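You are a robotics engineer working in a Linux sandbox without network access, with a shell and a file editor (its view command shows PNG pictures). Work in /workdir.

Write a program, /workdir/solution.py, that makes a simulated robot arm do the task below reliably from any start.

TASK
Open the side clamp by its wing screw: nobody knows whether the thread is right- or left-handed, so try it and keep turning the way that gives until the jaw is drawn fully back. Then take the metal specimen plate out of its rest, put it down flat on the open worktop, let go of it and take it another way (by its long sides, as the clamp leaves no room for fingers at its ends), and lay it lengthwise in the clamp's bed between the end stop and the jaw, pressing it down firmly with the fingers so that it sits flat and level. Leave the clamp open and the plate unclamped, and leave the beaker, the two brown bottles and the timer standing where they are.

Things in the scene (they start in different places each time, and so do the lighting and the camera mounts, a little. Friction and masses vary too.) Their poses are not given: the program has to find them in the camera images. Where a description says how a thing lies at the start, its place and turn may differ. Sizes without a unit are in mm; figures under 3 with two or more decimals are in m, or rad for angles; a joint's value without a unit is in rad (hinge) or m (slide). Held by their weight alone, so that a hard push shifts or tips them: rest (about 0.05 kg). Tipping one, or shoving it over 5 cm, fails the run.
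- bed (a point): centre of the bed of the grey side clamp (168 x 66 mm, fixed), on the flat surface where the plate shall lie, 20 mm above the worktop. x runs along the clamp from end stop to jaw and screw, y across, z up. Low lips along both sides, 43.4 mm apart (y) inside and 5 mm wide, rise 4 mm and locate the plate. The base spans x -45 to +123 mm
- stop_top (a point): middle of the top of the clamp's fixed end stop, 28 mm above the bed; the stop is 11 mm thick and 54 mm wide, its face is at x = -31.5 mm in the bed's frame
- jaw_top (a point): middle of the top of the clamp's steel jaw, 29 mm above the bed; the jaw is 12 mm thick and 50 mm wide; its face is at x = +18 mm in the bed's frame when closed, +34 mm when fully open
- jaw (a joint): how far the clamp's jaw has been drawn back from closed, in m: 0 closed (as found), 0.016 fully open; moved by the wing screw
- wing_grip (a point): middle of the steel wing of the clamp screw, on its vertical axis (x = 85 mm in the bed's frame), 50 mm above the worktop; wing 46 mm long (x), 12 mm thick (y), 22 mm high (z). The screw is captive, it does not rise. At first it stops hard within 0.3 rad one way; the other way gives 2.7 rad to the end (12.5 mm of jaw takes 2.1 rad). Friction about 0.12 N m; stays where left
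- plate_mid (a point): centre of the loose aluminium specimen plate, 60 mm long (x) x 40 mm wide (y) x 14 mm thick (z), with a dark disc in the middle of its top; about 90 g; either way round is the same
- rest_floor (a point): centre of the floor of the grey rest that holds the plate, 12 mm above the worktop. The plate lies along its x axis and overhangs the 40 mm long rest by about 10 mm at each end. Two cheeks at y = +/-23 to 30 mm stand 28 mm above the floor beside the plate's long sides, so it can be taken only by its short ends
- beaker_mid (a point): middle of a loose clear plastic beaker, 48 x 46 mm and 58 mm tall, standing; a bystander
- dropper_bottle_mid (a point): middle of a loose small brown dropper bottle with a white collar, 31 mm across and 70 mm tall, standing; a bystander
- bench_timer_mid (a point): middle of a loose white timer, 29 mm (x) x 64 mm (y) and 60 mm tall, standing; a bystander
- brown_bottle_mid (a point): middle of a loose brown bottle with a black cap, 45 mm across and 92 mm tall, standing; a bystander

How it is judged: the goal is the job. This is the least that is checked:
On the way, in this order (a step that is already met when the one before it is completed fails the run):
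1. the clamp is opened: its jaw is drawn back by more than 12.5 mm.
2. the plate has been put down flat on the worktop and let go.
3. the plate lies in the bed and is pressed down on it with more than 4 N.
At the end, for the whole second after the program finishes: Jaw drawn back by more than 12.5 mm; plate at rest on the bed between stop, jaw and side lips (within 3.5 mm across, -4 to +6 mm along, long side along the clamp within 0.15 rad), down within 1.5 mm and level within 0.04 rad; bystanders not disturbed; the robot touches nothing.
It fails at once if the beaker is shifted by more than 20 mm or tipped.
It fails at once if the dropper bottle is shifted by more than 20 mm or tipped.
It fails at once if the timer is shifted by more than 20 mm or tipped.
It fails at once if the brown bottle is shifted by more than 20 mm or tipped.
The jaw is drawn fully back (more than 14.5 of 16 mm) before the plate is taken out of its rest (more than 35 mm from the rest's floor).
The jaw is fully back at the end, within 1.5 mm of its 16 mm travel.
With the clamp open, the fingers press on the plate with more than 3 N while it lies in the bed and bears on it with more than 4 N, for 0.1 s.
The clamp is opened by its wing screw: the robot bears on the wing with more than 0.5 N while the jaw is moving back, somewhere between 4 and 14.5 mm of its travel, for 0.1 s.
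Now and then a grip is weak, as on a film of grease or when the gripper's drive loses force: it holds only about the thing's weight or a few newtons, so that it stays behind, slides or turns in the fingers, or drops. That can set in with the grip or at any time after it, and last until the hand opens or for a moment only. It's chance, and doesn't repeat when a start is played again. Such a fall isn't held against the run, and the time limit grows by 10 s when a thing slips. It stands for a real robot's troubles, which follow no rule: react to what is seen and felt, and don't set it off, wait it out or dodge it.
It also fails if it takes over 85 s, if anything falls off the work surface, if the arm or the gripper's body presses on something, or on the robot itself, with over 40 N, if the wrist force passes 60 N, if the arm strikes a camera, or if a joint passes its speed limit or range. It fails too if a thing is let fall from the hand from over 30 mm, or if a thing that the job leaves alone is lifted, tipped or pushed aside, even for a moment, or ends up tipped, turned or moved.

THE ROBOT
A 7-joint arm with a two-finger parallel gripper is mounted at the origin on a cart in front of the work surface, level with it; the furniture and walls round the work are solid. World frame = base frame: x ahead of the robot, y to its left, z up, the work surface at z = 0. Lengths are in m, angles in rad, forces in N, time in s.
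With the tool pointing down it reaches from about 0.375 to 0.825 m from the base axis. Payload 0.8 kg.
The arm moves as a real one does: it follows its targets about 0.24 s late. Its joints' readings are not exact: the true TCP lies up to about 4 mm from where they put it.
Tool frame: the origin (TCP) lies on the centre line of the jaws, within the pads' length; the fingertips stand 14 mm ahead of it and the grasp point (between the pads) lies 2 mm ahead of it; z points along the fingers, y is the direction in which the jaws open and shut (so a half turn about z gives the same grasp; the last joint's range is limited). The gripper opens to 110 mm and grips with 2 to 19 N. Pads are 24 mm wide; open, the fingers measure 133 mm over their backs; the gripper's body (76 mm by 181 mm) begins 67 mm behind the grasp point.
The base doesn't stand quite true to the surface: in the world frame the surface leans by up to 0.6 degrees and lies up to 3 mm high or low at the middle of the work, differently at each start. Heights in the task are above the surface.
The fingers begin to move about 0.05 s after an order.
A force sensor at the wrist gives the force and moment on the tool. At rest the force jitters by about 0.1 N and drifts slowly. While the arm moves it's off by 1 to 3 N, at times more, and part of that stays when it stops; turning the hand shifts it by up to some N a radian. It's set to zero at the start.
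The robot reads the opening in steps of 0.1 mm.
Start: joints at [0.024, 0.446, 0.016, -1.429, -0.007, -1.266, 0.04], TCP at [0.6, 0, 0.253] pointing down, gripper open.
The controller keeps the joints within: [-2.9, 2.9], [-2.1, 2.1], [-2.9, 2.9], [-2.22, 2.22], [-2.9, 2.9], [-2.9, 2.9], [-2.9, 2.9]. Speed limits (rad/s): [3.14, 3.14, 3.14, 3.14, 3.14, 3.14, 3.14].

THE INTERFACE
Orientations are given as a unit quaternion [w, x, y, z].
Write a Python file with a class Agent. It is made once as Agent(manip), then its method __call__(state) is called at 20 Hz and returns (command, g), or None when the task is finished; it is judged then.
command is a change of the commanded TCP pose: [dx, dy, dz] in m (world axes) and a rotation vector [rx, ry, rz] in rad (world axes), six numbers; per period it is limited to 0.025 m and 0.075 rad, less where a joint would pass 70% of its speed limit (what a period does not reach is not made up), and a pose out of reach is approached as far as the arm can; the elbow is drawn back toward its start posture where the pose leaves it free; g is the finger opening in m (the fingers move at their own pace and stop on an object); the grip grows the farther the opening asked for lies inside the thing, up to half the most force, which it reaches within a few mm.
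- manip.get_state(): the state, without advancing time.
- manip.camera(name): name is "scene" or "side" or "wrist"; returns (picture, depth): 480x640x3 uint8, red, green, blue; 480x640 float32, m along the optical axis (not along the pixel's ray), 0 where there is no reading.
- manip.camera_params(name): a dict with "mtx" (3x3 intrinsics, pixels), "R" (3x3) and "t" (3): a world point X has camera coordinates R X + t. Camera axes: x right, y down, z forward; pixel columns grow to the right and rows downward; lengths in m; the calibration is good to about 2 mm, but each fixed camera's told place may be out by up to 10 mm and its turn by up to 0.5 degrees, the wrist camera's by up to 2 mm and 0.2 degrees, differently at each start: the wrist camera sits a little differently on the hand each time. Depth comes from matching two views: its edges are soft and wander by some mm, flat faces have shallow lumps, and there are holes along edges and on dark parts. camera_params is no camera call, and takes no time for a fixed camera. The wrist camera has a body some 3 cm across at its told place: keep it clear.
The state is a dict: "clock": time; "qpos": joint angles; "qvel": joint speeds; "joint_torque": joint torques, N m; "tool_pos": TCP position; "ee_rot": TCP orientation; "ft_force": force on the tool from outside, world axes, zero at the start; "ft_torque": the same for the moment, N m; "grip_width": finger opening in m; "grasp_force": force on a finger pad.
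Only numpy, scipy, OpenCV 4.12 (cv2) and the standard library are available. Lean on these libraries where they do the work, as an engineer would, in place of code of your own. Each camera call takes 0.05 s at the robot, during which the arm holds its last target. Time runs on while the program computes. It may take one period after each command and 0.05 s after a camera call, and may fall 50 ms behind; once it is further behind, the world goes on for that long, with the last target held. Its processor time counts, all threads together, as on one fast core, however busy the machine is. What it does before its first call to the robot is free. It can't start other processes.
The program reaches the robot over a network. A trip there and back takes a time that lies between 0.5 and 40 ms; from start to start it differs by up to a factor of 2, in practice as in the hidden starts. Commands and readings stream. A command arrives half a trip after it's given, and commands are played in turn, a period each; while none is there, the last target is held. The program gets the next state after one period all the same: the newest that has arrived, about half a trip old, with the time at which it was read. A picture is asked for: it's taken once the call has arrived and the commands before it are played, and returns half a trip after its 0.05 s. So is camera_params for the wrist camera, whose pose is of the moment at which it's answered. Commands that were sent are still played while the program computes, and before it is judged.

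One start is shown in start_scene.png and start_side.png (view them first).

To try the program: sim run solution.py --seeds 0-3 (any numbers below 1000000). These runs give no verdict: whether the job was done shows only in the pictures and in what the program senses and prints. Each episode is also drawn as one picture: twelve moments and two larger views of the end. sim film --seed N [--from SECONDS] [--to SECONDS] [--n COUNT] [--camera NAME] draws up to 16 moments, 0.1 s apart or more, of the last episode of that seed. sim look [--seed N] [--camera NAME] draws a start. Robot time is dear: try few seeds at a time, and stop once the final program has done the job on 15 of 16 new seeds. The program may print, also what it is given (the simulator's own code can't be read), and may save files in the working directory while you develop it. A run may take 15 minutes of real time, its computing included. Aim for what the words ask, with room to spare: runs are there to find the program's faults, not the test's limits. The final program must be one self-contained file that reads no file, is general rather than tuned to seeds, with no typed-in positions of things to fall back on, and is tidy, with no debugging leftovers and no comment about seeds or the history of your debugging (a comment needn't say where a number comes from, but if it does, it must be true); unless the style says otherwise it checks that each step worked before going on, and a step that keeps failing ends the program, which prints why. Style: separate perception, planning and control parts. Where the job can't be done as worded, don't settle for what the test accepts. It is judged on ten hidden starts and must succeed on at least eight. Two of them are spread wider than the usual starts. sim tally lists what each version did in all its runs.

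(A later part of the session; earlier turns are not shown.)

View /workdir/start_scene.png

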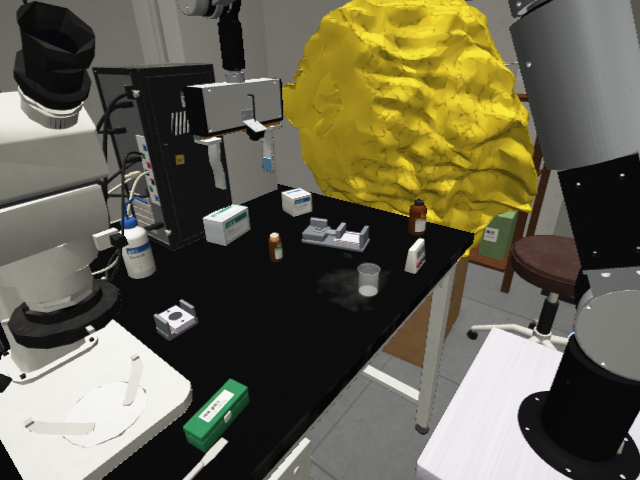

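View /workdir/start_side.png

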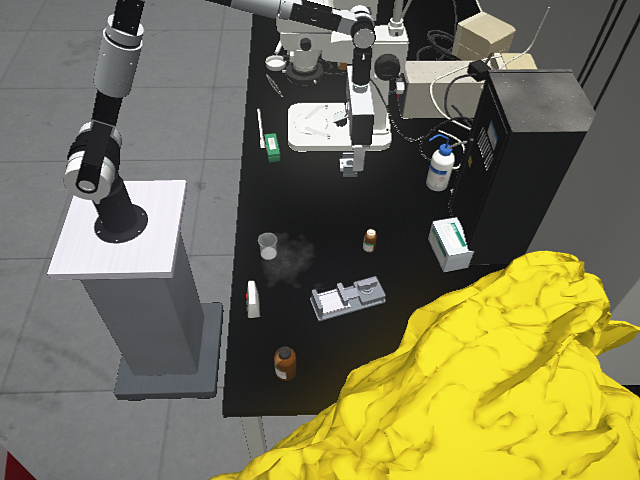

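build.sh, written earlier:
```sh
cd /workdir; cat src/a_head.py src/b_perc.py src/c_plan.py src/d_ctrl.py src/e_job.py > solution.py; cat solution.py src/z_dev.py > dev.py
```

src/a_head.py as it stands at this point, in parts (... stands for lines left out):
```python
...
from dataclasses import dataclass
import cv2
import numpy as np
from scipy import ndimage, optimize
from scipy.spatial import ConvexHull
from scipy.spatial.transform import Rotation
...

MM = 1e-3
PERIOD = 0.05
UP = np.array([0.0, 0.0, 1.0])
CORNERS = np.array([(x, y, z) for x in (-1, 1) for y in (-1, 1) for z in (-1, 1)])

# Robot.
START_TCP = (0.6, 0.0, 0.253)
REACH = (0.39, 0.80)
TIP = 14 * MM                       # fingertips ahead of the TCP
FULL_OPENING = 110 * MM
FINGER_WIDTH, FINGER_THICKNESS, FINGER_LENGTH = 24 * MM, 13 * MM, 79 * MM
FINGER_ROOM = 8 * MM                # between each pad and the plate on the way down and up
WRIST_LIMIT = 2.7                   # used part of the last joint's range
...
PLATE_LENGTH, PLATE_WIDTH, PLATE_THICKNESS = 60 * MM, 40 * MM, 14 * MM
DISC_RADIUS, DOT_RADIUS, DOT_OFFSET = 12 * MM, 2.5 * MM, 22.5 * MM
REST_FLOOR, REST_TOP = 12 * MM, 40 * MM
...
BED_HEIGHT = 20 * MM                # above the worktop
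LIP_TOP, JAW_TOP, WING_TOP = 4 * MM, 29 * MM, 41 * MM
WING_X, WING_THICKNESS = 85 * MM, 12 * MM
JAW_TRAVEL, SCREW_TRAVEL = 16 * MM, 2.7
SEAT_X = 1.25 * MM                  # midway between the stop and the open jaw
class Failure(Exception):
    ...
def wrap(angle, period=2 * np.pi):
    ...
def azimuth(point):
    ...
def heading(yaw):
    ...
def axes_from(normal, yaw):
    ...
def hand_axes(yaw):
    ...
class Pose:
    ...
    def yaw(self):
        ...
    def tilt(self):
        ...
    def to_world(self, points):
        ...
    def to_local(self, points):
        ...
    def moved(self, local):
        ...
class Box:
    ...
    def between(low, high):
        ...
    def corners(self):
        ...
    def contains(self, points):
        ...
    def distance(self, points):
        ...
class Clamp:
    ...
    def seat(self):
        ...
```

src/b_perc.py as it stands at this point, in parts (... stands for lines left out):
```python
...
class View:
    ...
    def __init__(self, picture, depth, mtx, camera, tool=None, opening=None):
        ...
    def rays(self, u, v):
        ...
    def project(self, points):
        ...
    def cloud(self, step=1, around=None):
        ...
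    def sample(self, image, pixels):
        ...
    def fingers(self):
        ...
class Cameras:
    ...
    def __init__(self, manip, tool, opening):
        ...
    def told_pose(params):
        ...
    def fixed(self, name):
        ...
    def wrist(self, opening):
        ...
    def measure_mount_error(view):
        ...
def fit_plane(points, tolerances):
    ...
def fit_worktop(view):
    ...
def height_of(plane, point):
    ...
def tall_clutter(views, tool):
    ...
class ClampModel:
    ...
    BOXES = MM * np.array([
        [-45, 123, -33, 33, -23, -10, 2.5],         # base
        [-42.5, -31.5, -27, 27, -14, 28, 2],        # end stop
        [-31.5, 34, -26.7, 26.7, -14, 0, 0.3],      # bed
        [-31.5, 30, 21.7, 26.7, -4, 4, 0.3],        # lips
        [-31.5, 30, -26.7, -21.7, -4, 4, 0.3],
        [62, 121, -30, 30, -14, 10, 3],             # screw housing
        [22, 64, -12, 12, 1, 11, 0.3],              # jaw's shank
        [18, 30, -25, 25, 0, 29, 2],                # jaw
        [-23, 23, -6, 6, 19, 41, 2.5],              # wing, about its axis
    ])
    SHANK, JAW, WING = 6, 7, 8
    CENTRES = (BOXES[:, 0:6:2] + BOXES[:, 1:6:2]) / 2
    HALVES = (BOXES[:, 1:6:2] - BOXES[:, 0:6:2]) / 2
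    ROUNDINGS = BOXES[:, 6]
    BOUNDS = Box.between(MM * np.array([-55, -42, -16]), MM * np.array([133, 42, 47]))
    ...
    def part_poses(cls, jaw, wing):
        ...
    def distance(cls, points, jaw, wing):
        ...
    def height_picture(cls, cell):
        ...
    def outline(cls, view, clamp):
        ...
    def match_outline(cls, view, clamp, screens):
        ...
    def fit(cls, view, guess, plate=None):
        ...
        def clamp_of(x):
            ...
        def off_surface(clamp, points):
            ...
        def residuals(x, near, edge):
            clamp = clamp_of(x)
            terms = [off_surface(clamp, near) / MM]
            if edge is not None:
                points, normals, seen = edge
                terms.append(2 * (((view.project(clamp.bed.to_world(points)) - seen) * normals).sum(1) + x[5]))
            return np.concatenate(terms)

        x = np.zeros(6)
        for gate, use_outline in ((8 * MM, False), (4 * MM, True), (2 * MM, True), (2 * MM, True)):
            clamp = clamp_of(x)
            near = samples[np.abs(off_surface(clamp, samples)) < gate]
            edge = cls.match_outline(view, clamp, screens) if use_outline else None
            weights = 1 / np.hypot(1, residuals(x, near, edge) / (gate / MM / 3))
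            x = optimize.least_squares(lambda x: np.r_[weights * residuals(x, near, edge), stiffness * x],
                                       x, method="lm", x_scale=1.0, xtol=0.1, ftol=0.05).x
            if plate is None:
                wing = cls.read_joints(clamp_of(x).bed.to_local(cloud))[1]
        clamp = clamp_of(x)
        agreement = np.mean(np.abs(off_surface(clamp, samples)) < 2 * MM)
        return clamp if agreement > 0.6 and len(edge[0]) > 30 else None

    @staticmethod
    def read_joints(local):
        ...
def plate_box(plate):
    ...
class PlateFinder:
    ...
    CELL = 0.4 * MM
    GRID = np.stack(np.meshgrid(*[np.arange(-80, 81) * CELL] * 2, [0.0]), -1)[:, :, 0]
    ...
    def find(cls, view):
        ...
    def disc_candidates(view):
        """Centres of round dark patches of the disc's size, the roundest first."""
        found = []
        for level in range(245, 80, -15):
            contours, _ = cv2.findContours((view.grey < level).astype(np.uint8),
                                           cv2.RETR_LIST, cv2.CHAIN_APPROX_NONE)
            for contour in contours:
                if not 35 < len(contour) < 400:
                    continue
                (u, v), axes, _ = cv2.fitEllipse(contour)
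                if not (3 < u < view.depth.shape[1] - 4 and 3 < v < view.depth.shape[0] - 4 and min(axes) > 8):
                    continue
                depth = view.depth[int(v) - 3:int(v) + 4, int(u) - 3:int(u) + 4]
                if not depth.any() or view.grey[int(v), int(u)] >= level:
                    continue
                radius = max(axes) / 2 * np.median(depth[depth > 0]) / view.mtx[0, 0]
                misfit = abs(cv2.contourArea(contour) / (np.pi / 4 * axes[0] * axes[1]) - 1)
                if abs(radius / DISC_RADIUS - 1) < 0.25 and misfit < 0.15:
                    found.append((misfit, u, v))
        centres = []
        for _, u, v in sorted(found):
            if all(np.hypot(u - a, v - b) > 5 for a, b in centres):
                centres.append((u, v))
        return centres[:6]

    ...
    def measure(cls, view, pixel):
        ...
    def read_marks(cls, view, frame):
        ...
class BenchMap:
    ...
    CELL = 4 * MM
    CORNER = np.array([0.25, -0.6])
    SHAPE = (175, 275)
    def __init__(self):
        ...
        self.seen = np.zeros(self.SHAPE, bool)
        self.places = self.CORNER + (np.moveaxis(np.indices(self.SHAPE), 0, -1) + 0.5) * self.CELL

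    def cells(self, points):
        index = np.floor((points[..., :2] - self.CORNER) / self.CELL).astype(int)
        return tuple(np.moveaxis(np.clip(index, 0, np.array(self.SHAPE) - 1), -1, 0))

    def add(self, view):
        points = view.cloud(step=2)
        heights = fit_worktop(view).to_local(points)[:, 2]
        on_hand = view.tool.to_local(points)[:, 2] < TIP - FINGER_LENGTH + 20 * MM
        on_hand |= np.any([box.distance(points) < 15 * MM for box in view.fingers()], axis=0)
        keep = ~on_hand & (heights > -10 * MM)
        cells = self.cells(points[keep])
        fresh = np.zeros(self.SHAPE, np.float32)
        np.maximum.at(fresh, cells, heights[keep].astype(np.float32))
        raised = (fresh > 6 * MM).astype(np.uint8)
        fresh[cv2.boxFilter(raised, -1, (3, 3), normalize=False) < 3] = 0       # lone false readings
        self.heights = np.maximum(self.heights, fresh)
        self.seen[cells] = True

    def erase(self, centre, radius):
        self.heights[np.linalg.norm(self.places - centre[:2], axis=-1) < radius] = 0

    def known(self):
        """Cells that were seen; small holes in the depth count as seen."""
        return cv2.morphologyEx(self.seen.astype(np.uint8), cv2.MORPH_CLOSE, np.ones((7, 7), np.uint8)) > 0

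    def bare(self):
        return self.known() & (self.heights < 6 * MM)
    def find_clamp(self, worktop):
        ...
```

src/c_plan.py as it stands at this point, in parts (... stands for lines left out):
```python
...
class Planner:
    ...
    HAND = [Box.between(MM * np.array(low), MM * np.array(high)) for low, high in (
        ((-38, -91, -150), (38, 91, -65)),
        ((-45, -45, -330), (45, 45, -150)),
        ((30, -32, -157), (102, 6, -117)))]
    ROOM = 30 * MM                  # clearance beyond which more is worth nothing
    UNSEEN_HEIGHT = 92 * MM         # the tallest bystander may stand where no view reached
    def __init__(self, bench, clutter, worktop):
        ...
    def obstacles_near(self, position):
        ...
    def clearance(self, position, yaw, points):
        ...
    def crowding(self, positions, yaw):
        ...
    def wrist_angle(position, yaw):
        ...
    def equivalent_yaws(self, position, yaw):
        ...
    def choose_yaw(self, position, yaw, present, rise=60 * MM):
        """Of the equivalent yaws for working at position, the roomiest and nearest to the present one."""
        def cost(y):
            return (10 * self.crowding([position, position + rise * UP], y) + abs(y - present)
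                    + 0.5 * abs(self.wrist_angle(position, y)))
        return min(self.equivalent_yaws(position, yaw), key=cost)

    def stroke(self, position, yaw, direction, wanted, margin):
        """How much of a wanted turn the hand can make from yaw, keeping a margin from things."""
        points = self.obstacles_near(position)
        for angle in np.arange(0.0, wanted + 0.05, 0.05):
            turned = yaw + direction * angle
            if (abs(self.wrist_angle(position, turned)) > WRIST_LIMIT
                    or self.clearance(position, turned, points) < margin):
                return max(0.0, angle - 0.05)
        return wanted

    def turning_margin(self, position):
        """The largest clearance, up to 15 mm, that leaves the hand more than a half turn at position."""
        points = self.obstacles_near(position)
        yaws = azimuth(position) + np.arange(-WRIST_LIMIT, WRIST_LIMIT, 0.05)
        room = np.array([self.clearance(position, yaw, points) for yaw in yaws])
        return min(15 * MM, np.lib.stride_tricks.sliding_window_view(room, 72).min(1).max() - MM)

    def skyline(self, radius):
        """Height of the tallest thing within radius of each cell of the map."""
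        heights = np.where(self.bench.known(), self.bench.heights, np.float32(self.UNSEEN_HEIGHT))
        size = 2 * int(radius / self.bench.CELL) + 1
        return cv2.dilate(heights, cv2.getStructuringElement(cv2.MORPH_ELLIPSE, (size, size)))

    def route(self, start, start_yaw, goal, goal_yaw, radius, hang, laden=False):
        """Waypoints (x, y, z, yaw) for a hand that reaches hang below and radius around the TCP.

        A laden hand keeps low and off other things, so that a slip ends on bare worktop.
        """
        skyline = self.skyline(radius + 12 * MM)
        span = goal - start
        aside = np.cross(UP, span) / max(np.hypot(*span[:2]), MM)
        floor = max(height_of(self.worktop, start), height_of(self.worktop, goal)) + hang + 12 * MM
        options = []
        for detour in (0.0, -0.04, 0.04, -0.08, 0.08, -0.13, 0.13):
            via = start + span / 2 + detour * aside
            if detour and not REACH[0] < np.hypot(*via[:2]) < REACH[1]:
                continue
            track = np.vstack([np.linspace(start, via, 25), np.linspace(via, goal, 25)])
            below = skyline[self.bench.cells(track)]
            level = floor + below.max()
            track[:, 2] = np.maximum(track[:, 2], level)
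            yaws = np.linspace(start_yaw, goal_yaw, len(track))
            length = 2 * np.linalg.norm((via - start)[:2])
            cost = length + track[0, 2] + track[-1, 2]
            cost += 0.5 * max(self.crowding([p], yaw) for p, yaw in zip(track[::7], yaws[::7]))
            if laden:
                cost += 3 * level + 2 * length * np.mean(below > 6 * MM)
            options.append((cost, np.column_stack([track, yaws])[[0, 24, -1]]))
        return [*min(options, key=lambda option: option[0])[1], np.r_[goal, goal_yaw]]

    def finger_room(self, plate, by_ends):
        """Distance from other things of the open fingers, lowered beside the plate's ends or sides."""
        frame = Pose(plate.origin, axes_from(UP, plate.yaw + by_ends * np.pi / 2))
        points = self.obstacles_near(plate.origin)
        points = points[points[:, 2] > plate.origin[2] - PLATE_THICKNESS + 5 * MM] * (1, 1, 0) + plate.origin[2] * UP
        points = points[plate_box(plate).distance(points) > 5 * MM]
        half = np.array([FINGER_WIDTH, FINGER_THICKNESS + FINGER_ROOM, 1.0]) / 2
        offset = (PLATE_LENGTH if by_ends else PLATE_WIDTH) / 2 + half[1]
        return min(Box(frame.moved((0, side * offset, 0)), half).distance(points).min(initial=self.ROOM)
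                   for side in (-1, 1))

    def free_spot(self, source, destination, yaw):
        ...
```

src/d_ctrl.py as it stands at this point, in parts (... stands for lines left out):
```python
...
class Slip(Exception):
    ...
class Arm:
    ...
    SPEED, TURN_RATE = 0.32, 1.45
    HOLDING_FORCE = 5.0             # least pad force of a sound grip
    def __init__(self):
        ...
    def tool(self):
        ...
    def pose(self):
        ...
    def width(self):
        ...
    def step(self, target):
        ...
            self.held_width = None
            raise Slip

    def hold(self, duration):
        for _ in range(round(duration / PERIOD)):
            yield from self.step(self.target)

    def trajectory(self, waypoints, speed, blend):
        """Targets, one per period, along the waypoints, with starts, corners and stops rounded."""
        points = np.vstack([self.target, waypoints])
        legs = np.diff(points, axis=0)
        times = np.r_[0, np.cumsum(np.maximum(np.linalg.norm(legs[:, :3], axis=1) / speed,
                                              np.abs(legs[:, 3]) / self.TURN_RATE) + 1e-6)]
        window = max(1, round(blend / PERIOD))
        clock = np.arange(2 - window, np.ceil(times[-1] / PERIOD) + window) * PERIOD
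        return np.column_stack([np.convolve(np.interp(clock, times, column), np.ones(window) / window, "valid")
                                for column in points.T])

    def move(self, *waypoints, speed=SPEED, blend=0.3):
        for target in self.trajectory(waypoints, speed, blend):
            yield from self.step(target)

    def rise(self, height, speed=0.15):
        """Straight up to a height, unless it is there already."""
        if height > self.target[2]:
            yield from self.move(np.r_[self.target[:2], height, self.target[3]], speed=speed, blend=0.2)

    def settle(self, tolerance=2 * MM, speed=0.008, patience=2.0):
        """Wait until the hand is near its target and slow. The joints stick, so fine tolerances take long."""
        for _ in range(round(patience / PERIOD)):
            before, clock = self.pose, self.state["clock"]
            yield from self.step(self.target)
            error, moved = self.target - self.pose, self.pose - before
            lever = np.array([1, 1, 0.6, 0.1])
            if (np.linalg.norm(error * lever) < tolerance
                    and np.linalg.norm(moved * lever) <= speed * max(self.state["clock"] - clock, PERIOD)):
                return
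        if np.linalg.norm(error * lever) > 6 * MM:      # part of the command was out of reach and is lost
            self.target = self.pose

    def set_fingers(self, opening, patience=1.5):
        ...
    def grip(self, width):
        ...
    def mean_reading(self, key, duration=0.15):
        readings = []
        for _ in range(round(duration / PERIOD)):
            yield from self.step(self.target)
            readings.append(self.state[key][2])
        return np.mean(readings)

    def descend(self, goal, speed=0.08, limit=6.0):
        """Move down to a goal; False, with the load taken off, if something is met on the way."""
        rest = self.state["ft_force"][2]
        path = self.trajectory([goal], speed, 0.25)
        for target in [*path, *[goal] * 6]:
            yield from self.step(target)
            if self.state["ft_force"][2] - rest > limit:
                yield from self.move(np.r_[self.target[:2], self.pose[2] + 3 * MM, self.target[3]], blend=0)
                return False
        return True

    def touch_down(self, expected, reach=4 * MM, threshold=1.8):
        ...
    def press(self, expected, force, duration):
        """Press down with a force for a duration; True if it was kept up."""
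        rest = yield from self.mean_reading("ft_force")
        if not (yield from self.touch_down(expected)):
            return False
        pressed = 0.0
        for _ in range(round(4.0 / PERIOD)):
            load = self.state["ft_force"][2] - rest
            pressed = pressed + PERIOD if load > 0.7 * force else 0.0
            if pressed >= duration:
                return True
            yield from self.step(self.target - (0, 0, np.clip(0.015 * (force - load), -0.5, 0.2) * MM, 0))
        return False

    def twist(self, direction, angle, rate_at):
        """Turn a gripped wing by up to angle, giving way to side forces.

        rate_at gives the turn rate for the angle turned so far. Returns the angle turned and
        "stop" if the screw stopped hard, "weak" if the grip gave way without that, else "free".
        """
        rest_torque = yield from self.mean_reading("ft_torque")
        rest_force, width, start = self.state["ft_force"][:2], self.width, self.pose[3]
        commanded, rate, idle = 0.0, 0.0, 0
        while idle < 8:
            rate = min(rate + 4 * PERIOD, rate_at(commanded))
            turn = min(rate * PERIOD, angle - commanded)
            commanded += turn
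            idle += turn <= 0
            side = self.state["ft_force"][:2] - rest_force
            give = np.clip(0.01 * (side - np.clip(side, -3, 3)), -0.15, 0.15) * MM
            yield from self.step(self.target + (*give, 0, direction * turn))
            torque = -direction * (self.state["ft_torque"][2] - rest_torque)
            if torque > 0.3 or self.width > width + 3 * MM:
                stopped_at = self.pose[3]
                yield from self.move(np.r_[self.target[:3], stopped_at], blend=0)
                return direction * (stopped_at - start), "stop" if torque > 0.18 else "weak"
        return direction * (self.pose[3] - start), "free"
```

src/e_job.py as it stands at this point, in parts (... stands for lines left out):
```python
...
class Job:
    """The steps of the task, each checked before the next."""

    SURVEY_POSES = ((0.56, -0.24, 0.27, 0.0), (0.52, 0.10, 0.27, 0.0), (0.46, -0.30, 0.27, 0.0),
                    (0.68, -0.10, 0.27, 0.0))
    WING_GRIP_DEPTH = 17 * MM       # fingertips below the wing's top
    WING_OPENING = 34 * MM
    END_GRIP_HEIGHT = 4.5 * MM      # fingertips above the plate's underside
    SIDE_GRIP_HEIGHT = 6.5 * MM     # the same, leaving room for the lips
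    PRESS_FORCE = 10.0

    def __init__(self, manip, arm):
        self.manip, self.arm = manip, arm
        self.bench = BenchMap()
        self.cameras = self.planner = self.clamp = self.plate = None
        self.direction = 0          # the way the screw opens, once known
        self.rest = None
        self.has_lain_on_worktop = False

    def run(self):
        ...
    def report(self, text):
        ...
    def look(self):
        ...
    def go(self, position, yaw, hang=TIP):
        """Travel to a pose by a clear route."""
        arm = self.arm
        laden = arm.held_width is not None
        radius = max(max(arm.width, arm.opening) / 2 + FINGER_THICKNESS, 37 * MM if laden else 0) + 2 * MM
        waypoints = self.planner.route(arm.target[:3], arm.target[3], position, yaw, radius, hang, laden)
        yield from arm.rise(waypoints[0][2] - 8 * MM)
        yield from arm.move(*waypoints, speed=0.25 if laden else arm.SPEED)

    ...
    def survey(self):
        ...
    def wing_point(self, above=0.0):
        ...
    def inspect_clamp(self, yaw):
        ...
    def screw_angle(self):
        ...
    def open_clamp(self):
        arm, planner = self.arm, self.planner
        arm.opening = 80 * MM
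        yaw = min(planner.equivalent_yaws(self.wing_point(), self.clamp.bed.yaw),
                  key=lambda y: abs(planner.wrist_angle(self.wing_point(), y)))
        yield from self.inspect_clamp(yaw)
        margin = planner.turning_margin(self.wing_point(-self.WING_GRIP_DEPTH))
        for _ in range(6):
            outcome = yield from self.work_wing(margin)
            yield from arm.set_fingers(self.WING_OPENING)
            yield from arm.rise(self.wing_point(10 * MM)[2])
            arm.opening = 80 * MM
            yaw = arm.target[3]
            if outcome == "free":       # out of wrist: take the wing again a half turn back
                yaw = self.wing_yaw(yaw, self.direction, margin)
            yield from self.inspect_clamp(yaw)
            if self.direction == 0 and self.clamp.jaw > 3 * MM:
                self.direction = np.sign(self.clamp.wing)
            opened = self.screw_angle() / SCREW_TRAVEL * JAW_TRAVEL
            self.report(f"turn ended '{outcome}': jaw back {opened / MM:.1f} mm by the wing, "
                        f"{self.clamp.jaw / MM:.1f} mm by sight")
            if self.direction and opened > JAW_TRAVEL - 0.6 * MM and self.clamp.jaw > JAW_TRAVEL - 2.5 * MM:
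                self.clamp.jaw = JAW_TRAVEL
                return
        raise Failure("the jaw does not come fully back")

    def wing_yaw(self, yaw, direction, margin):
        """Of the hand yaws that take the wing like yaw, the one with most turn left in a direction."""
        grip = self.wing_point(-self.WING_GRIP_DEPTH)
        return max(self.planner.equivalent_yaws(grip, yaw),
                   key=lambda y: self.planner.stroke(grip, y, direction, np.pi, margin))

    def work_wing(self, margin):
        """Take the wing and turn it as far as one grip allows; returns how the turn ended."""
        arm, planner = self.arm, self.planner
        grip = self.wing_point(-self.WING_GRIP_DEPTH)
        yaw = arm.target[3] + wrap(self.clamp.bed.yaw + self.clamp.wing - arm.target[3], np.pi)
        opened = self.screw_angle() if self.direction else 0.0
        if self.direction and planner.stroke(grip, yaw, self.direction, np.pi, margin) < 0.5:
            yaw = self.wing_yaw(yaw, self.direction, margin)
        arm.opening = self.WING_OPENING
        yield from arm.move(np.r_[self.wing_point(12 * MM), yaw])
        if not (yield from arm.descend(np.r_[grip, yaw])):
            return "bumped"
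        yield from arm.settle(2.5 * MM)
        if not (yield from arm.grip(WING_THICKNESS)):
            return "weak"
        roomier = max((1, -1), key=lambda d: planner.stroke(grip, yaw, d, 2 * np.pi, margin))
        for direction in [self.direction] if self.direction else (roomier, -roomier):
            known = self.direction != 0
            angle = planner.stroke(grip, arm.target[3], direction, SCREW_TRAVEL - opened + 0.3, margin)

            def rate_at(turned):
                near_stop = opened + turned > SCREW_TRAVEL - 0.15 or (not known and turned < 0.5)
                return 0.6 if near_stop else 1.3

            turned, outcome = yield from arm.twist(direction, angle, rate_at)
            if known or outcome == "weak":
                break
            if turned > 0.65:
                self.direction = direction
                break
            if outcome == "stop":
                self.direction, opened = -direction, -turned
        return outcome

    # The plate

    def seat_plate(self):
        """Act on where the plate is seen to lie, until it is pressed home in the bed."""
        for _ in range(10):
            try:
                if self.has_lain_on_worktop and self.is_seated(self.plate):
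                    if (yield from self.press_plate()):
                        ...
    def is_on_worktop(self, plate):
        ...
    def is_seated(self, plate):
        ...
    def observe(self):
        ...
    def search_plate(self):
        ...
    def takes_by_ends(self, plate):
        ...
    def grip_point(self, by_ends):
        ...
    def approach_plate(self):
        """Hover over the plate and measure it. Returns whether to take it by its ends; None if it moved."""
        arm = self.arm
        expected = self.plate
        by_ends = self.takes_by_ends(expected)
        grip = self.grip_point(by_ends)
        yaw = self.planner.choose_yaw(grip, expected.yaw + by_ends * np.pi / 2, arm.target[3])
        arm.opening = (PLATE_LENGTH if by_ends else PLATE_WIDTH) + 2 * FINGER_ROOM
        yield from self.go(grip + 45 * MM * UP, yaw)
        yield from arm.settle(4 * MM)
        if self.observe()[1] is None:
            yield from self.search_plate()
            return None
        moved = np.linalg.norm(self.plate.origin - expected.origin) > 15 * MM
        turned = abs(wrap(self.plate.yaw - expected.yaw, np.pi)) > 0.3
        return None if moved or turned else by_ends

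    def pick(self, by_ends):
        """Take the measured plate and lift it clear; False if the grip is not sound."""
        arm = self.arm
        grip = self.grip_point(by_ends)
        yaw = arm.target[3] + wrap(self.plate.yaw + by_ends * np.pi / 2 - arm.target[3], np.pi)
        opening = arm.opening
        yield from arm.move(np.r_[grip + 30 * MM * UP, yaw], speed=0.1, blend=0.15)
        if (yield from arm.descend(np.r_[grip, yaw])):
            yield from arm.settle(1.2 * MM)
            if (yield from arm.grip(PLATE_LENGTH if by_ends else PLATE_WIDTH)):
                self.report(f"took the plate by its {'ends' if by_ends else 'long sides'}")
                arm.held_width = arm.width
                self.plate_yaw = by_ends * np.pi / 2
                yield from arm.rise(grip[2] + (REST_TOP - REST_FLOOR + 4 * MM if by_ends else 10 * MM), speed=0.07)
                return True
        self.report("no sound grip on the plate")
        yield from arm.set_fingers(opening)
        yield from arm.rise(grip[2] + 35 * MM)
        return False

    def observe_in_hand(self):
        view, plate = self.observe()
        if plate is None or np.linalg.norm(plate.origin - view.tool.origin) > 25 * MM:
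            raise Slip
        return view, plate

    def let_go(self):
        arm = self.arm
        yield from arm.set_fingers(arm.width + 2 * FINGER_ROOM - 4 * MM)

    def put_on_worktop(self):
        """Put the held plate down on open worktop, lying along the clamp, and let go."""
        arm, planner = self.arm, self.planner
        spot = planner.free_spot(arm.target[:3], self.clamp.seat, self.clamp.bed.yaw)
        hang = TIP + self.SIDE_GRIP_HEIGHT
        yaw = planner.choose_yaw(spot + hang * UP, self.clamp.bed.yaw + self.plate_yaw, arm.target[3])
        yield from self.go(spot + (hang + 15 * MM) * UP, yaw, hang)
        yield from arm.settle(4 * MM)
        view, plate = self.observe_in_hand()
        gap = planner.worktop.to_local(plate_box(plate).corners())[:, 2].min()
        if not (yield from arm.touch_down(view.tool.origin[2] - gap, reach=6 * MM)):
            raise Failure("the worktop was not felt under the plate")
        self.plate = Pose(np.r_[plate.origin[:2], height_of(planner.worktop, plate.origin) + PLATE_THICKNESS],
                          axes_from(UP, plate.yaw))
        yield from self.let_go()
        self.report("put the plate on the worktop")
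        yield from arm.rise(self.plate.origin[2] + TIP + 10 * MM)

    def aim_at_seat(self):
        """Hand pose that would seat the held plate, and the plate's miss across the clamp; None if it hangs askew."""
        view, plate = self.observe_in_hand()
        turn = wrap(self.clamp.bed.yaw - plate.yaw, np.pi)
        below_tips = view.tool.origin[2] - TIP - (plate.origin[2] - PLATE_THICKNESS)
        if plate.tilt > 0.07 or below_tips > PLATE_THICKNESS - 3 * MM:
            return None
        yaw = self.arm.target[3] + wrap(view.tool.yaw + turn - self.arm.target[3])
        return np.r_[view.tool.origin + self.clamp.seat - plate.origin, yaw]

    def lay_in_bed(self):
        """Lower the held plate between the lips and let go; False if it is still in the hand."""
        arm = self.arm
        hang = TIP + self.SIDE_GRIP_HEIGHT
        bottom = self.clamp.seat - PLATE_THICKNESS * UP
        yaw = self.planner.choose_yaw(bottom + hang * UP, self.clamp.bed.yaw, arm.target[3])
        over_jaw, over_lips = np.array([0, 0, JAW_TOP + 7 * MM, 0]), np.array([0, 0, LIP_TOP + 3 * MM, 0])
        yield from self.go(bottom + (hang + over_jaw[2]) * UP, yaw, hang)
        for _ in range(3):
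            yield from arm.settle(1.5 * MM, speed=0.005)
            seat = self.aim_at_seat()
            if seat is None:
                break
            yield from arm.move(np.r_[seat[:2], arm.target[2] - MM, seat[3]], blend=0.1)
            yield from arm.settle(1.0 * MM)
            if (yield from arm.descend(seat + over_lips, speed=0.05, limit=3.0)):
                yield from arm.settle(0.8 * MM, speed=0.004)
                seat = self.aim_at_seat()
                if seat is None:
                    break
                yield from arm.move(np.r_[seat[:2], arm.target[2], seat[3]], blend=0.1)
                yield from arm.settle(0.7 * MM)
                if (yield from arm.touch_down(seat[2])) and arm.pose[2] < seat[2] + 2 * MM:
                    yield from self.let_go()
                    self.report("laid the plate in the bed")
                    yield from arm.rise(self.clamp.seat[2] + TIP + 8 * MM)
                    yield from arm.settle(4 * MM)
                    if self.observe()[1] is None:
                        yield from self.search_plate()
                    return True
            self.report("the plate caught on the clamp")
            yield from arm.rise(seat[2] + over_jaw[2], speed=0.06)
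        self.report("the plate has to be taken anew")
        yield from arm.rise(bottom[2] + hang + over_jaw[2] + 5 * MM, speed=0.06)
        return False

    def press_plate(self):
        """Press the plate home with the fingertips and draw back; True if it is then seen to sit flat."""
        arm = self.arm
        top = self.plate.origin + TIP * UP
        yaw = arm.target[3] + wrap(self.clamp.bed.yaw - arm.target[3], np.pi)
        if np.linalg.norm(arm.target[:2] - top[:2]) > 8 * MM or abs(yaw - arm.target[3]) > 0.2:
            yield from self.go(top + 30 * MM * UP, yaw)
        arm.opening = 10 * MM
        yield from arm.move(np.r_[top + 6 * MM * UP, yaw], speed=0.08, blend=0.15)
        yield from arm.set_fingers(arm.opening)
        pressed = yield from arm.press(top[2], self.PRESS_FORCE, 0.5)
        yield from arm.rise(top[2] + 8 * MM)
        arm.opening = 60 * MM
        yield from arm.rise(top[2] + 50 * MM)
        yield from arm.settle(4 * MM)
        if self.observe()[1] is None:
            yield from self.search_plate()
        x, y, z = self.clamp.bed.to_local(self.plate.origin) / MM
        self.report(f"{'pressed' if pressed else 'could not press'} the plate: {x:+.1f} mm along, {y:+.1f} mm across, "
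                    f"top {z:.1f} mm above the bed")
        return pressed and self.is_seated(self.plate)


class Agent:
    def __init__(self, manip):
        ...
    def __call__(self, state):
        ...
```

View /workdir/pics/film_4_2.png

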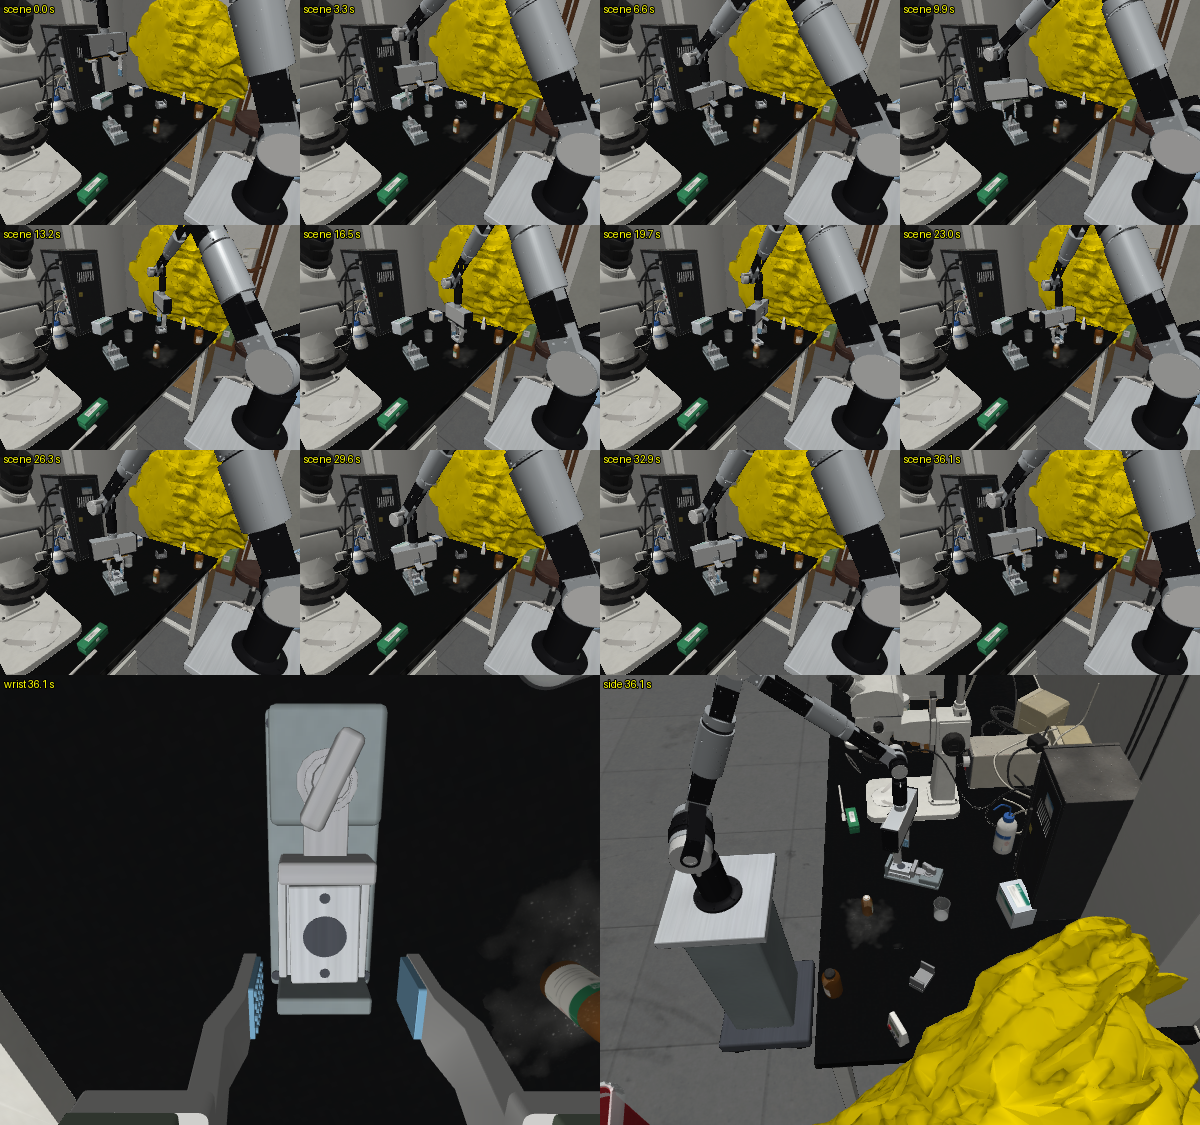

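```bash
cd /workdir; python3 - <<'E'
def edit(f,*pairs):
    s=open(f).read()
    for p in pairs:
        if len(p)==2:
            assert s.count(p[0])==1,(f,p[0],s.count(p[0])); s=s.replace(*p)
        else:
            a=s.index(p[0]);b=s.index(p[1],a);s=s[:a]+p[2]+s[b:]
    open(f,'w').write(s)
open('ed.py','w').write('''def edit(f,*pairs):
    s=open(f).read()
    for p in pairs:
        if len(p)==2:
            assert s.count(p[0])==1,(f,p[0],s.count(p[0])); s=s.replace(*p)
        else:
            a=s.index(p[0]);b=s.index(p[1],a);s=s[:a]+p[2]+s[b:]
    open(f,'w').write(s)
''')
edit('src/a_head.py',("(0.6, 0.0, 0.253)","(0.6, 0.0, 0.2525)"))
edit('src/b_perc.py',("range(245, 80, -15)","range(245, 49, -15)"),
 ("    def add(self, view):\n        points = view.cloud(step=2)\n",'''    def add(self, view, plate=None):
        """Enter a view, leaving out the hand and, if its pose is given, the plate."""
        points = view.cloud(step=2)
        if plate is not None:
            points = points[plate_box(plate).distance(points) > 6 * MM]
'''),
 ("    def erase(","    def known(",""))
edit('src/c_plan.py',
 ("    def stroke(","    def skyline(",'''    def turning_room(self, position, yaws, rise=45 * MM):
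        """Clearance at each yaw of a hand that works at position and is raised above it."""
        points = self.obstacles_near(position)
        points = np.vstack([points, points - rise * UP])
        return np.array([self.clearance(position, yaw, points) for yaw in yaws])

    def turning_margin(self, position):
        """The largest clearance, up to 15 mm, that leaves the hand more than a half turn at position."""
        room = self.turning_room(position, azimuth(position) + np.arange(-WRIST_LIMIT, WRIST_LIMIT, 0.1))
        return min(15 * MM, np.lib.stride_tricks.sliding_window_view(room, 37).min(1).max() - MM)

    def stroke(self, position, yaw, direction, margin):
        """How far the hand can turn from yaw within the wrist's range, keeping a margin from things."""
        limit = WRIST_LIMIT + direction * self.wrist_angle(position, yaw)
        angles = np.arange(0.0, limit, 0.1)
        tight = self.turning_room(position, yaw + direction * angles) < margin
        return max(0.0, angles[tight.argmax()] - 0.1 if tight.any() else limit)

'''),
 ("    def route(","    def finger_room(",'''    def route(self, start, goal, radius, hang, laden):
        """Three waypoints that cross from above start to above goal; all are (x, y, z, yaw).

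        The hand reaches hang below and radius around the TCP. A laden hand keeps low and off
        other things, so that a slip ends on bare worktop.
        """
        skyline = self.skyline(radius + 14 * MM)
        span = (goal - start)[:3]
        aside = np.cross(UP, span) / max(np.hypot(*span[:2]), MM)
        floor = max(height_of(self.worktop, start), height_of(self.worktop, goal)) + hang + 12 * MM
        options = []
        for detour in (0.0, -0.04, 0.04, -0.08, 0.08, -0.13, 0.13):
            for turned in (0.5, 0.0, 1.0):      # share of the turn that is made on the first leg
                via = np.r_[start[:3] + span / 2 + detour * aside, start[3] + turned * (goal[3] - start[3])]
                if detour and not REACH[0] < np.hypot(*via[:2]) < REACH[1]:
                    continue
                track = np.vstack([np.linspace(start, via, 25), np.linspace(via, goal, 25)])
                below = skyline[self.bench.cells(track)]
                track[:, 2] = np.maximum(track[:, 2], floor + below.max())
                length = 2 * np.linalg.norm((via - start)[:2])
                cost = length + track[0, 2] + track[-1, 2] + 0.05 * (turned != 0.5)
                if laden:
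                    cost += 3 * below.max() + 2 * length * np.mean(below > 6 * MM)
                options.append((cost, track))
        best = (np.inf, None)
        for cost, track in sorted(options, key=lambda option: option[0]):
            if cost < best[0]:
                cost += max(self.crowding([pose[:3]], pose[3]) for pose in track[3::6])
                best = min(best, (cost, track), key=lambda option: option[0])
        return best[1][[0, 24, -1]]

'''))
edit('src/d_ctrl.py',
 ("    def rise(","    def settle(",'''    def rise(self, height, speed=0.15):
        """Straight up to a height, unless it is there already, and wait until it is nearly reached."""
        if height > self.target[2]:
            yield from self.move(np.r_[self.target[:2], height, self.target[3]], speed=speed, blend=0.2)
        for _ in range(20):
            if self.pose[2] > height - 8 * MM:
                return
            yield from self.step(self.target)

'''),
 ("    def hold(","    def trajectory(",""),
 ("load > 0.7 * force","load > 0.75 * force"),
 ("np.clip(0.015 * (force - load), -0.5, 0.2)","np.clip(0.02 * (force - load), -0.5, 0.2)"),
 ("def twist(self, direction, angle, rate_at):","def twist(self, direction, angle, rate_at, free_torque):"),
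 ('''        rate_at gives the turn rate for the angle turned so far. Returns the angle turned and
        "stop" if the screw stopped hard, "weak" if the grip gave way without that, else "free".
        """
        rest_torque = yield from self.mean_reading("ft_torque")
        rest_force, width, start = self.state["ft_force"][:2], self.width, self.pose[3]
''','''        rate_at gives the turn rate for the angle turned so far; free_torque is the sensor's reading
        with the wing let go. Returns "stop" if the screw stopped hard, "weak" if the grip gave
        way without that, else "free".
        """
        rest_force, width = self.state["ft_force"][:2], self.width
'''),
 ("            torque = -direction","\n\n\n",'''            torque = -direction * (self.state["ft_torque"][2] - free_torque)
            width = min(width, self.width)
            if torque > 0.36 or self.width > width + 2 * MM:     # a blocked wing prises the fingers apart
                yield from self.move(np.r_[self.target[:3], self.pose[3] - 0.05 * direction], blend=0)
                return "stop" if torque > 0.24 else "weak"
        return "free"'''))
edit('src/e_job.py',
 ("SIDE_GRIP_HEIGHT = 6.5","SIDE_GRIP_HEIGHT = 7.5"),("PRESS_FORCE = 10.0","PRESS_FORCE = 12.0"),
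 ("        waypoints = self.planner.route(","\n    # Finding",'''        goal = np.r_[position, yaw]
        waypoints = self.planner.route(arm.target, goal, radius, hang, laden)
        yield from arm.rise(waypoints[0][2])
        yield from arm.move(*waypoints, speed=0.22 if laden else arm.SPEED, blend=0.4)
        if waypoints[-1][2] > goal[2]:
            yield from arm.settle(8 * MM, speed=0.08)
            yield from arm.move(goal, speed=0.12)
'''),
 ("            if self.direction == 0 and self.clamp.jaw > 3 * MM:\n                self.direction = np.sign(self.clamp.wing)\n",
  "            if outcome == \"stop\" and self.clamp.jaw < 3 * MM:\n                self.direction = 0\n"),
 ('if outcome == "free":       # out','if outcome == "free" and self.direction:        # out'),
 ("yaw = self.wing_yaw(yaw, self.direction, margin)\n            yield","yaw = self.wing_yaw(yaw, margin)\n            yield"),
 ("    def wing_yaw(","    # The plate\n",'''    def wing_yaw(self, yaw, margin):
        """Of the hand yaws that take the wing as yaw does, the one with most turn left to open it."""
        grip = self.wing_point(-self.WING_GRIP_DEPTH)
        return max(self.planner.equivalent_yaws(grip, yaw),
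                   key=lambda y: self.planner.stroke(grip, y, self.direction, margin))

    def work_wing(self, margin):
        """Take the wing and turn it as far as one grip allows; returns how the turn ended."""
        arm, planner = self.arm, self.planner
        grip = self.wing_point(-self.WING_GRIP_DEPTH)
        yaw = arm.target[3] + wrap(self.clamp.bed.yaw + self.clamp.wing - arm.target[3], np.pi)
        if self.direction and planner.stroke(grip, yaw, self.direction, margin) < 0.5:
            yaw = self.wing_yaw(yaw, margin)
        closed_yaw = yaw - (self.direction * self.screw_angle() if self.direction else self.clamp.wing)
        roomier = max((1, -1), key=lambda d: planner.stroke(grip, yaw, d, margin))
        arm.opening = self.WING_OPENING
        yield from arm.move(np.r_[self.wing_point(12 * MM), yaw])
        yield from arm.settle(5 * MM, speed=0.04)
        if not (yield from arm.descend(np.r_[grip, yaw])):
            return "bumped"
        yield from arm.settle(2 * MM)
        free_torque = yield from arm.mean_reading("ft_torque")
        if not (yield from arm.grip(WING_THICKNESS)):
            return "weak"
        for direction in (self.direction or roomier, -roomier):
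            known = self.direction != 0
            opened = direction * (arm.target[3] - closed_yaw)
            angle = min(SCREW_TRAVEL + 0.3 - opened, planner.stroke(grip, arm.target[3], direction, margin))

            def rate_at(turned):
                near_stop = opened + turned > SCREW_TRAVEL - 0.3 or (not known and opened + turned < 0.6)
                return 0.5 if near_stop else 1.2

            outcome = yield from arm.twist(direction, angle, rate_at, free_torque)
            if not known and direction * (arm.pose[3] - closed_yaw) > 0.6:
                self.direction = direction
            elif not known and outcome == "stop":
                self.direction = -direction
            if self.direction == direction or outcome == "weak":
                break
        return outcome

'''),
 ("        if self.observe()[1] is None:\n            yield from self.search_plate()\n            return None\n",
  "        view, plate = self.observe()\n        if plate is None:\n            yield from self.search_plate()\n            return None\n        self.bench.add(view, plate)\n"),
 ("yield from arm.settle(1.2 * MM)","yield from arm.settle(1.2 * MM, speed=0.003)"),
 ("REST_TOP - REST_FLOOR + 4 * MM if by_ends else 10 * MM","REST_TOP - REST_FLOOR + 14 * MM if by_ends else 20 * MM"),
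 ("    def observe_in_hand(","    def let_go(",'''    def observe_in_hand(self):
        """The view and the held plate's pose; None for the pose if it is not seen in the fingers."""
        view, plate = self.observe()
        held = plate is not None and np.linalg.norm(plate.origin - view.tool.origin) < 30 * MM
        return view, plate if held else None

'''),
 ("        gap = planner.worktop","        yield from self.let_go()\n        self.report(\"put",'''        if plate is None:
            plate = Pose(view.tool.origin - (hang - PLATE_THICKNESS) * UP, axes_from(UP, yaw - self.plate_yaw))
        gap = planner.worktop.to_local(plate_box(plate).corners())[:, 2].min()
        if not (yield from arm.touch_down(view.tool.origin[2] - gap, reach=12 * MM)):
            raise Failure("the worktop was not felt under the plate")
        self.plate = Pose(np.r_[plate.origin[:2], height_of(planner.worktop, plate.origin) + PLATE_THICKNESS],
                          axes_from(UP, plate.yaw))
'''),
 ("    def aim_at_seat(","    def press_plate(",'''    def aim_at_seat(self):
        """Hand pose (x, y, z, yaw) that would seat the held plate; None if it has shifted in the fingers."""
        view, plate = self.observe_in_hand()
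        if plate is None:
            return None
        pad_overlap = plate.origin[2] - (view.tool.origin[2] - TIP)
        if plate.tilt > 0.07 or pad_overlap < 2 * MM:
            return None
        yaw = view.tool.yaw + wrap(self.clamp.bed.yaw - plate.yaw, np.pi)
        return np.r_[view.tool.origin + self.clamp.seat - plate.origin,
                     self.arm.target[3] + wrap(yaw - self.arm.target[3])]

    def lower_into_bed(self):
        """Lower the plate in stages, aiming anew before each narrowing.

        Corrections are made on the way down: a joint that reverses sticks and throws the hand aside.
        Returns "seated", "caught" on the clamp, or "shifted" in the fingers.
        """
        arm = self.arm
        for height, speed in ((JAW_TOP + 4 * MM, 0.03), (LIP_TOP + 4 * MM, 0.025), (None, None)):
            yield from arm.settle(1.0 * MM, speed=0.003)
            seat = self.aim_at_seat()
            if seat is None:
                return "shifted"
            lead_in = np.r_[seat[:2], arm.target[2] - 2 * MM, seat[3]]
            if height is None:
                yield from arm.move(lead_in, speed=0.01, blend=0.1)
                yield from arm.settle(0.9 * MM)
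                touched = yield from arm.touch_down(seat[2], reach=8 * MM)
                return "seated" if touched and arm.pose[2] < seat[2] + 2 * MM else "caught"
            if not (yield from arm.descend(lead_in, seat + (0, 0, height, 0), speed=speed, limit=3.0)):
                return "caught"

    def lay_in_bed(self):
        """Lay the held plate between the lips and let go; False if it is still in the hand."""
        arm = self.arm
        hang = TIP + self.SIDE_GRIP_HEIGHT
        seated = self.clamp.seat + (hang - PLATE_THICKNESS) * UP
        hover = seated + (JAW_TOP + 18 * MM) * UP
        yaw = self.planner.choose_yaw(seated, self.clamp.bed.yaw, arm.target[3])
        yield from self.go(hover, yaw, hang)
        for _ in range(2):
            outcome = yield from self.lower_into_bed()
            if outcome == "seated":
                yield from self.let_go()
                self.report("laid the plate in the bed")
                yield from arm.rise(self.clamp.seat[2] + TIP + 14 * MM)
                yield from arm.settle(4 * MM)
                if self.observe()[1] is None:
                    yield from self.search_plate()
                return True
            self.report(f"the plate {outcome} on the way into the bed")
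            yield from arm.rise(hover[2], speed=0.05)
            if outcome == "shifted":
                break
        return False

'''),
 ("        self.rest = None\n","        self.rest = None            # where the plate lay at first\n        self.plate_yaw = 0.0        # the hand's turn from the held plate's length\n"))
edit('src/d_ctrl.py',("    def descend(","            yield from self.step(target)\n            if self.state",'''    def descend(self, *waypoints, speed=0.06, limit=5.0):
        """Move down along waypoints; False, with the load taken off, if something is met on the way."""
        rest = self.state["ft_force"][2]
        for target in [*self.trajectory(waypoints, speed, 0.25), *[waypoints[-1]] * 6]:
'''))
E
sh build.sh; sim run dev.py --seeds 12,17,28,31
```

```text
seed 12: ran (44.21 s, 1.41 s of it while the program computed)
  peaks (forces smoothed over 0.04 s; joint_speed as a share of its limit): {'wrist_N': 11.85, 'joint_speed': 0.41}
  printed:
      1.8 s  found the clamp and the plate
     11.6 s  turn ended 'stop': jaw back 15.9 mm by the wing, 16.8 mm by sight
          obs 14.8 tool [ 2.4 -1.9 51.2] tilt 0.008 bed [-103.2  460.5    2.4] yaw 0.084 [ 519.4 -267.6   22.5]
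     17.7 s  took the plate by its ends
          obs 21.2 tool [-0.3  0.2  3.9] tilt 0.007 bed [-75.9 246.   10.6] yaw -0.003 [ 519.4 -267.6   22.5]
     23.0 s  put the plate on the worktop
          obs 25.9 tool [ 2.6 -1.3 51.9] tilt 0.002 bed [-75.4 246.7  -8.2] yaw -0.001 [ 519.4 -267.6   22.5]
     28.5 s  took the plate by its long sides
          obs 31.8 tool [-0.1  0.2  7.3] tilt 0.005 bed [-0.4  0.4 62.3] yaw -0.001 [ 520.6 -268.2   21.5]
          obs 33.2 tool [-0.1  0.2  7.3] tilt 0.002 bed [ 1.5  0.1 47.2] yaw -0.001 [ 520.7 -268.2   21.5]
          obs 35.1 tool [-0.1  0.2  7.3] tilt 0.004 bed [ 2.3  0.1 22. ] yaw -0.001 [ 519.5 -268.2   21.6]
     37.1 s  laid the plate in the bed
          obs 37.8 tool [ 0.8  0.5 26.8] tilt 0.002 bed [ 1.5 -0.  14.1] yaw -0.000 [ 519.7 -268.2   21.9]
          obs 42.5 tool [-1.4  0.1 63.2] tilt 0.001 bed [ 0.2  0.  14.1] yaw 0.008 [ 519.5 -267.7   21.9]
     42.5 s  pressed the plate: +0.2 mm along, +0.0 mm across, top 14.1 mm above the bed
     42.5 s  done
    saved 5234_356 mount [ 0.27 -0.    0.  ]
seed 17: ran (64.22 s, 1.67 s of it while the program computed)
  peaks (forces smoothed over 0.04 s; joint_speed as a share of its limit): {'wrist_N': 14.02, 'joint_speed': 0.43}
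  printed:
      1.8 s  found the clamp and the plate
     14.3 s  turn ended 'free': jaw back 14.5 mm by the wing, 15.2 mm by sight
     19.3 s  turn ended 'stop': jaw back 15.9 mm by the wing, 16.3 mm by sight
          obs 22.8 tool [ 2.1  1.  50.6] tilt 0.016 bed [ -59.3 -433.2    4.1] yaw -0.206 [479.4  71.9  23.1]
     24.7 s  took the plate by its ends
          obs 28.1 tool [-0.7  0.2  4.1] tilt 0.017 bed [  17.7 -250.1   12.6] yaw -0.002 [479.4  71.9  23.1]
     29.8 s  put the plate on the worktop
          obs 32.4 tool [-2.1 -0.2 52.7] tilt 0.013 bed [  17.4 -250.4   -6.8] yaw -0.003 [479.4  71.9  23.1]
     34.6 s  took the plate by its long sides
          obs 37.9 tool [1.1 0.2 6.7] tilt 0.013 bed [ 0.6 -0.  62.8] yaw 0.001 [480.7  71.5  22.2]
          obs 39.3 tool [1.1 0.2 6.7] tilt 0.012 bed [ 1.   0.6 47.2] yaw 0.000 [480.7  71.2  22.2]
          obs none
     41.1 s  the plate shifted on the way into the bed
          obs 44.3 tool [1.1 0.2 6.7] tilt 0.014 bed [  39.5 -125.7   10.4] yaw 0.000 [480.7  71.2  22.2]
     46.0 s  put the plate on the worktop
          obs 47.2 tool [-0.2  0.1 51.1] tilt 0.012 bed [  39.4 -125.7   -5.3] yaw 0.001 [480.7  71.2  22.2]
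     49.1 s  took the plate by its long sides
          obs 52.6 tool [0.3 0.2 7.8] tilt 0.012 bed [ 1.   0.2 60.8] yaw -0.001 [480.7  71.2  22.2]
          obs 53.9 tool [0.3 0.2 7.8] tilt 0.012 bed [ 1.   0.2 47.3] yaw -0.000 [480.7  71.3  22.1]
          obs 55.7 tool [0.3 0.2 7.8] tilt 0.012 bed [ 2.4  0.1 21.9] yaw 0.000 [479.6  71.1  22.3]
     57.6 s  laid the plate in the bed
          obs 58.3 tool [ 1.4  0.1 26.7] tilt 0.011 bed [ 1.5 -0.3 14.2] yaw -0.002 [479.8  71.4  22.6]
          obs 62.7 tool [-1.3  0.1 63.3] tilt 0.012 bed [ 0.4 -0.3 14.1] yaw 0.014 [479.4  71.4  22.6]
     62.7 s  pressed the plate: +0.4 mm along, -0.3 mm across, top 14.1 mm above the bed
     62.7 s  done
    saved 4928_573 mount [ 0.64 -0.09  0.  ]
seed 28: ran (52.28 s, 1.48 s of it while the program computed)
  peaks (forces smoothed over 0.04 s; joint_speed as a share of its limit): {'wrist_N': 14.4, 'joint_speed': 0.43}
  printed:
      1.7 s  found the clamp and the plate
     14.2 s  turn ended 'free': jaw back 12.3 mm by the wing, 12.6 mm by sight
     19.8 s  turn ended 'stop': jaw back 16.0 mm by the wing, 16.2 mm by sight
          obs 23.7 tool [ 0.1 -0.8 49. ] tilt 0.007 bed [ 119.6 -560.7    4.6] yaw 1.234 [603.7 176.8  21.4]
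     25.5 s  took the plate by its ends
          obs 30.1 tool [0.3 0.3 3.7] tilt 0.007 bed [  25.8 -127.4   13.8] yaw -0.001 [603.7 176.8  21.4]
     31.8 s  put the plate on the worktop
          obs 34.7 tool [ 2.9 -1.2 51.9] tilt 0.005 bed [  27.  -127.1   -6.6] yaw -0.001 [603.7 176.8  21.4]
     37.5 s  took the plate by its long sides
          obs 40.7 tool [-0.3  0.3  7.2] tilt 0.004 bed [-0.8  0.3 62. ] yaw 0.002 [605.  175.7  20.8]
          obs 42.2 tool [-0.3  0.3  7.2] tilt 0.003 bed [ 1.5  0.1 47.3] yaw -0.000 [604.9 175.8  20.7]
          obs 44.1 tool [-0.3  0.3  7.2] tilt 0.004 bed [ 2.5 -0.1 21.9] yaw -0.000 [603.8 176.4  20.9]
     46.0 s  laid the plate in the bed
          obs 46.8 tool [ 0.3 -0.4 26.9] tilt 0.006 bed [ 1.4  0.1 14.2] yaw -0.001 [603.9 176.4  21.2]
          obs 50.7 tool [-1.4 -2.2 63.2] tilt 0.003 bed [ 0.2  1.7 14.1] yaw -0.002 [603.7 176.4  21.1]
     50.7 s  pressed the plate: +0.2 mm along, +1.7 mm across, top 14.1 mm above the bed
     50.7 s  done
    saved 5076_444 mount [ 0.23 -0.69  0.  ]
seed 31: ran (48.56 s, 1.36 s of it while the program computed)
  peaks (forces smoothed over 0.04 s; joint_speed as a share of its limit): {'wrist_N': 13.61, 'joint_speed': 0.55}
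  printed:
      1.8 s  found the clamp and the plate
     13.2 s  turn ended 'free': jaw back 12.9 mm by the wing, 13.8 mm by sight
     18.6 s  turn ended 'stop': jaw back 16.0 mm by the wing, 16.8 mm by sight
          obs 21.2 tool [-0.2 -0.6 47.8] tilt 0.008 bed [160.5 246.5   4.7] yaw -0.197 [ 460.9 -305.7   19.4]
     23.1 s  took the plate by its ends
          obs 26.4 tool [0.2 0.3 3. ] tilt 0.008 bed [ 76.1 129.2  13. ] yaw -0.002 [ 460.9 -305.7   19.4]
     28.1 s  put the plate on the worktop
          obs 30.9 tool [ 2.5  0.2 51.9] tilt 0.005 bed [ 76.2 129.5  -6.5] yaw -0.001 [ 460.9 -305.7   19.4]
     33.5 s  took the plate by its long sides
          obs 36.7 tool [0.4 0.2 7.5] tilt 0.008 bed [-0.3 -0.8 61.8] yaw -0.003 [ 462.5 -305.7   18.7]
          obs 38.1 tool [0.3 0.2 7.5] tilt 0.006 bed [ 1.6  0.  47.3] yaw -0.002 [ 462.5 -305.5   18.6]
          obs 39.9 tool [0.4 0.2 7.5] tilt 0.007 bed [ 2.3  0.3 22. ] yaw -0.002 [ 461.5 -305.7   18.8]
     41.9 s  laid the plate in the bed
          obs 42.6 tool [ 1.   1.  26.9] tilt 0.007 bed [ 1.2 -0.4 14. ] yaw 0.001 [ 461.7 -305.8   19.1]
          obs 47.0 tool [-1.1 -0.6 63.1] tilt 0.011 bed [-0.1  0.1 14.1] yaw 0.014 [ 461.7 -305.4   19.1]
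     47.0 s  pressed the plate: -0.1 mm along, +0.1 mm across, top 14.1 mm above the bed
     47.0 s  done
    saved 4891_588 mount [0.62 1.62 0.  ]
seed 12 drawn, picture: /workdir/pics/film_8_12.png
seed 17 drawn, picture: /workdir/pics/film_8_17.png
seed 28 drawn, picture: /workdir/pics/film_8_28.png
seed 31 drawn, picture: /workdir/pics/film_8_31.png
4 run
```

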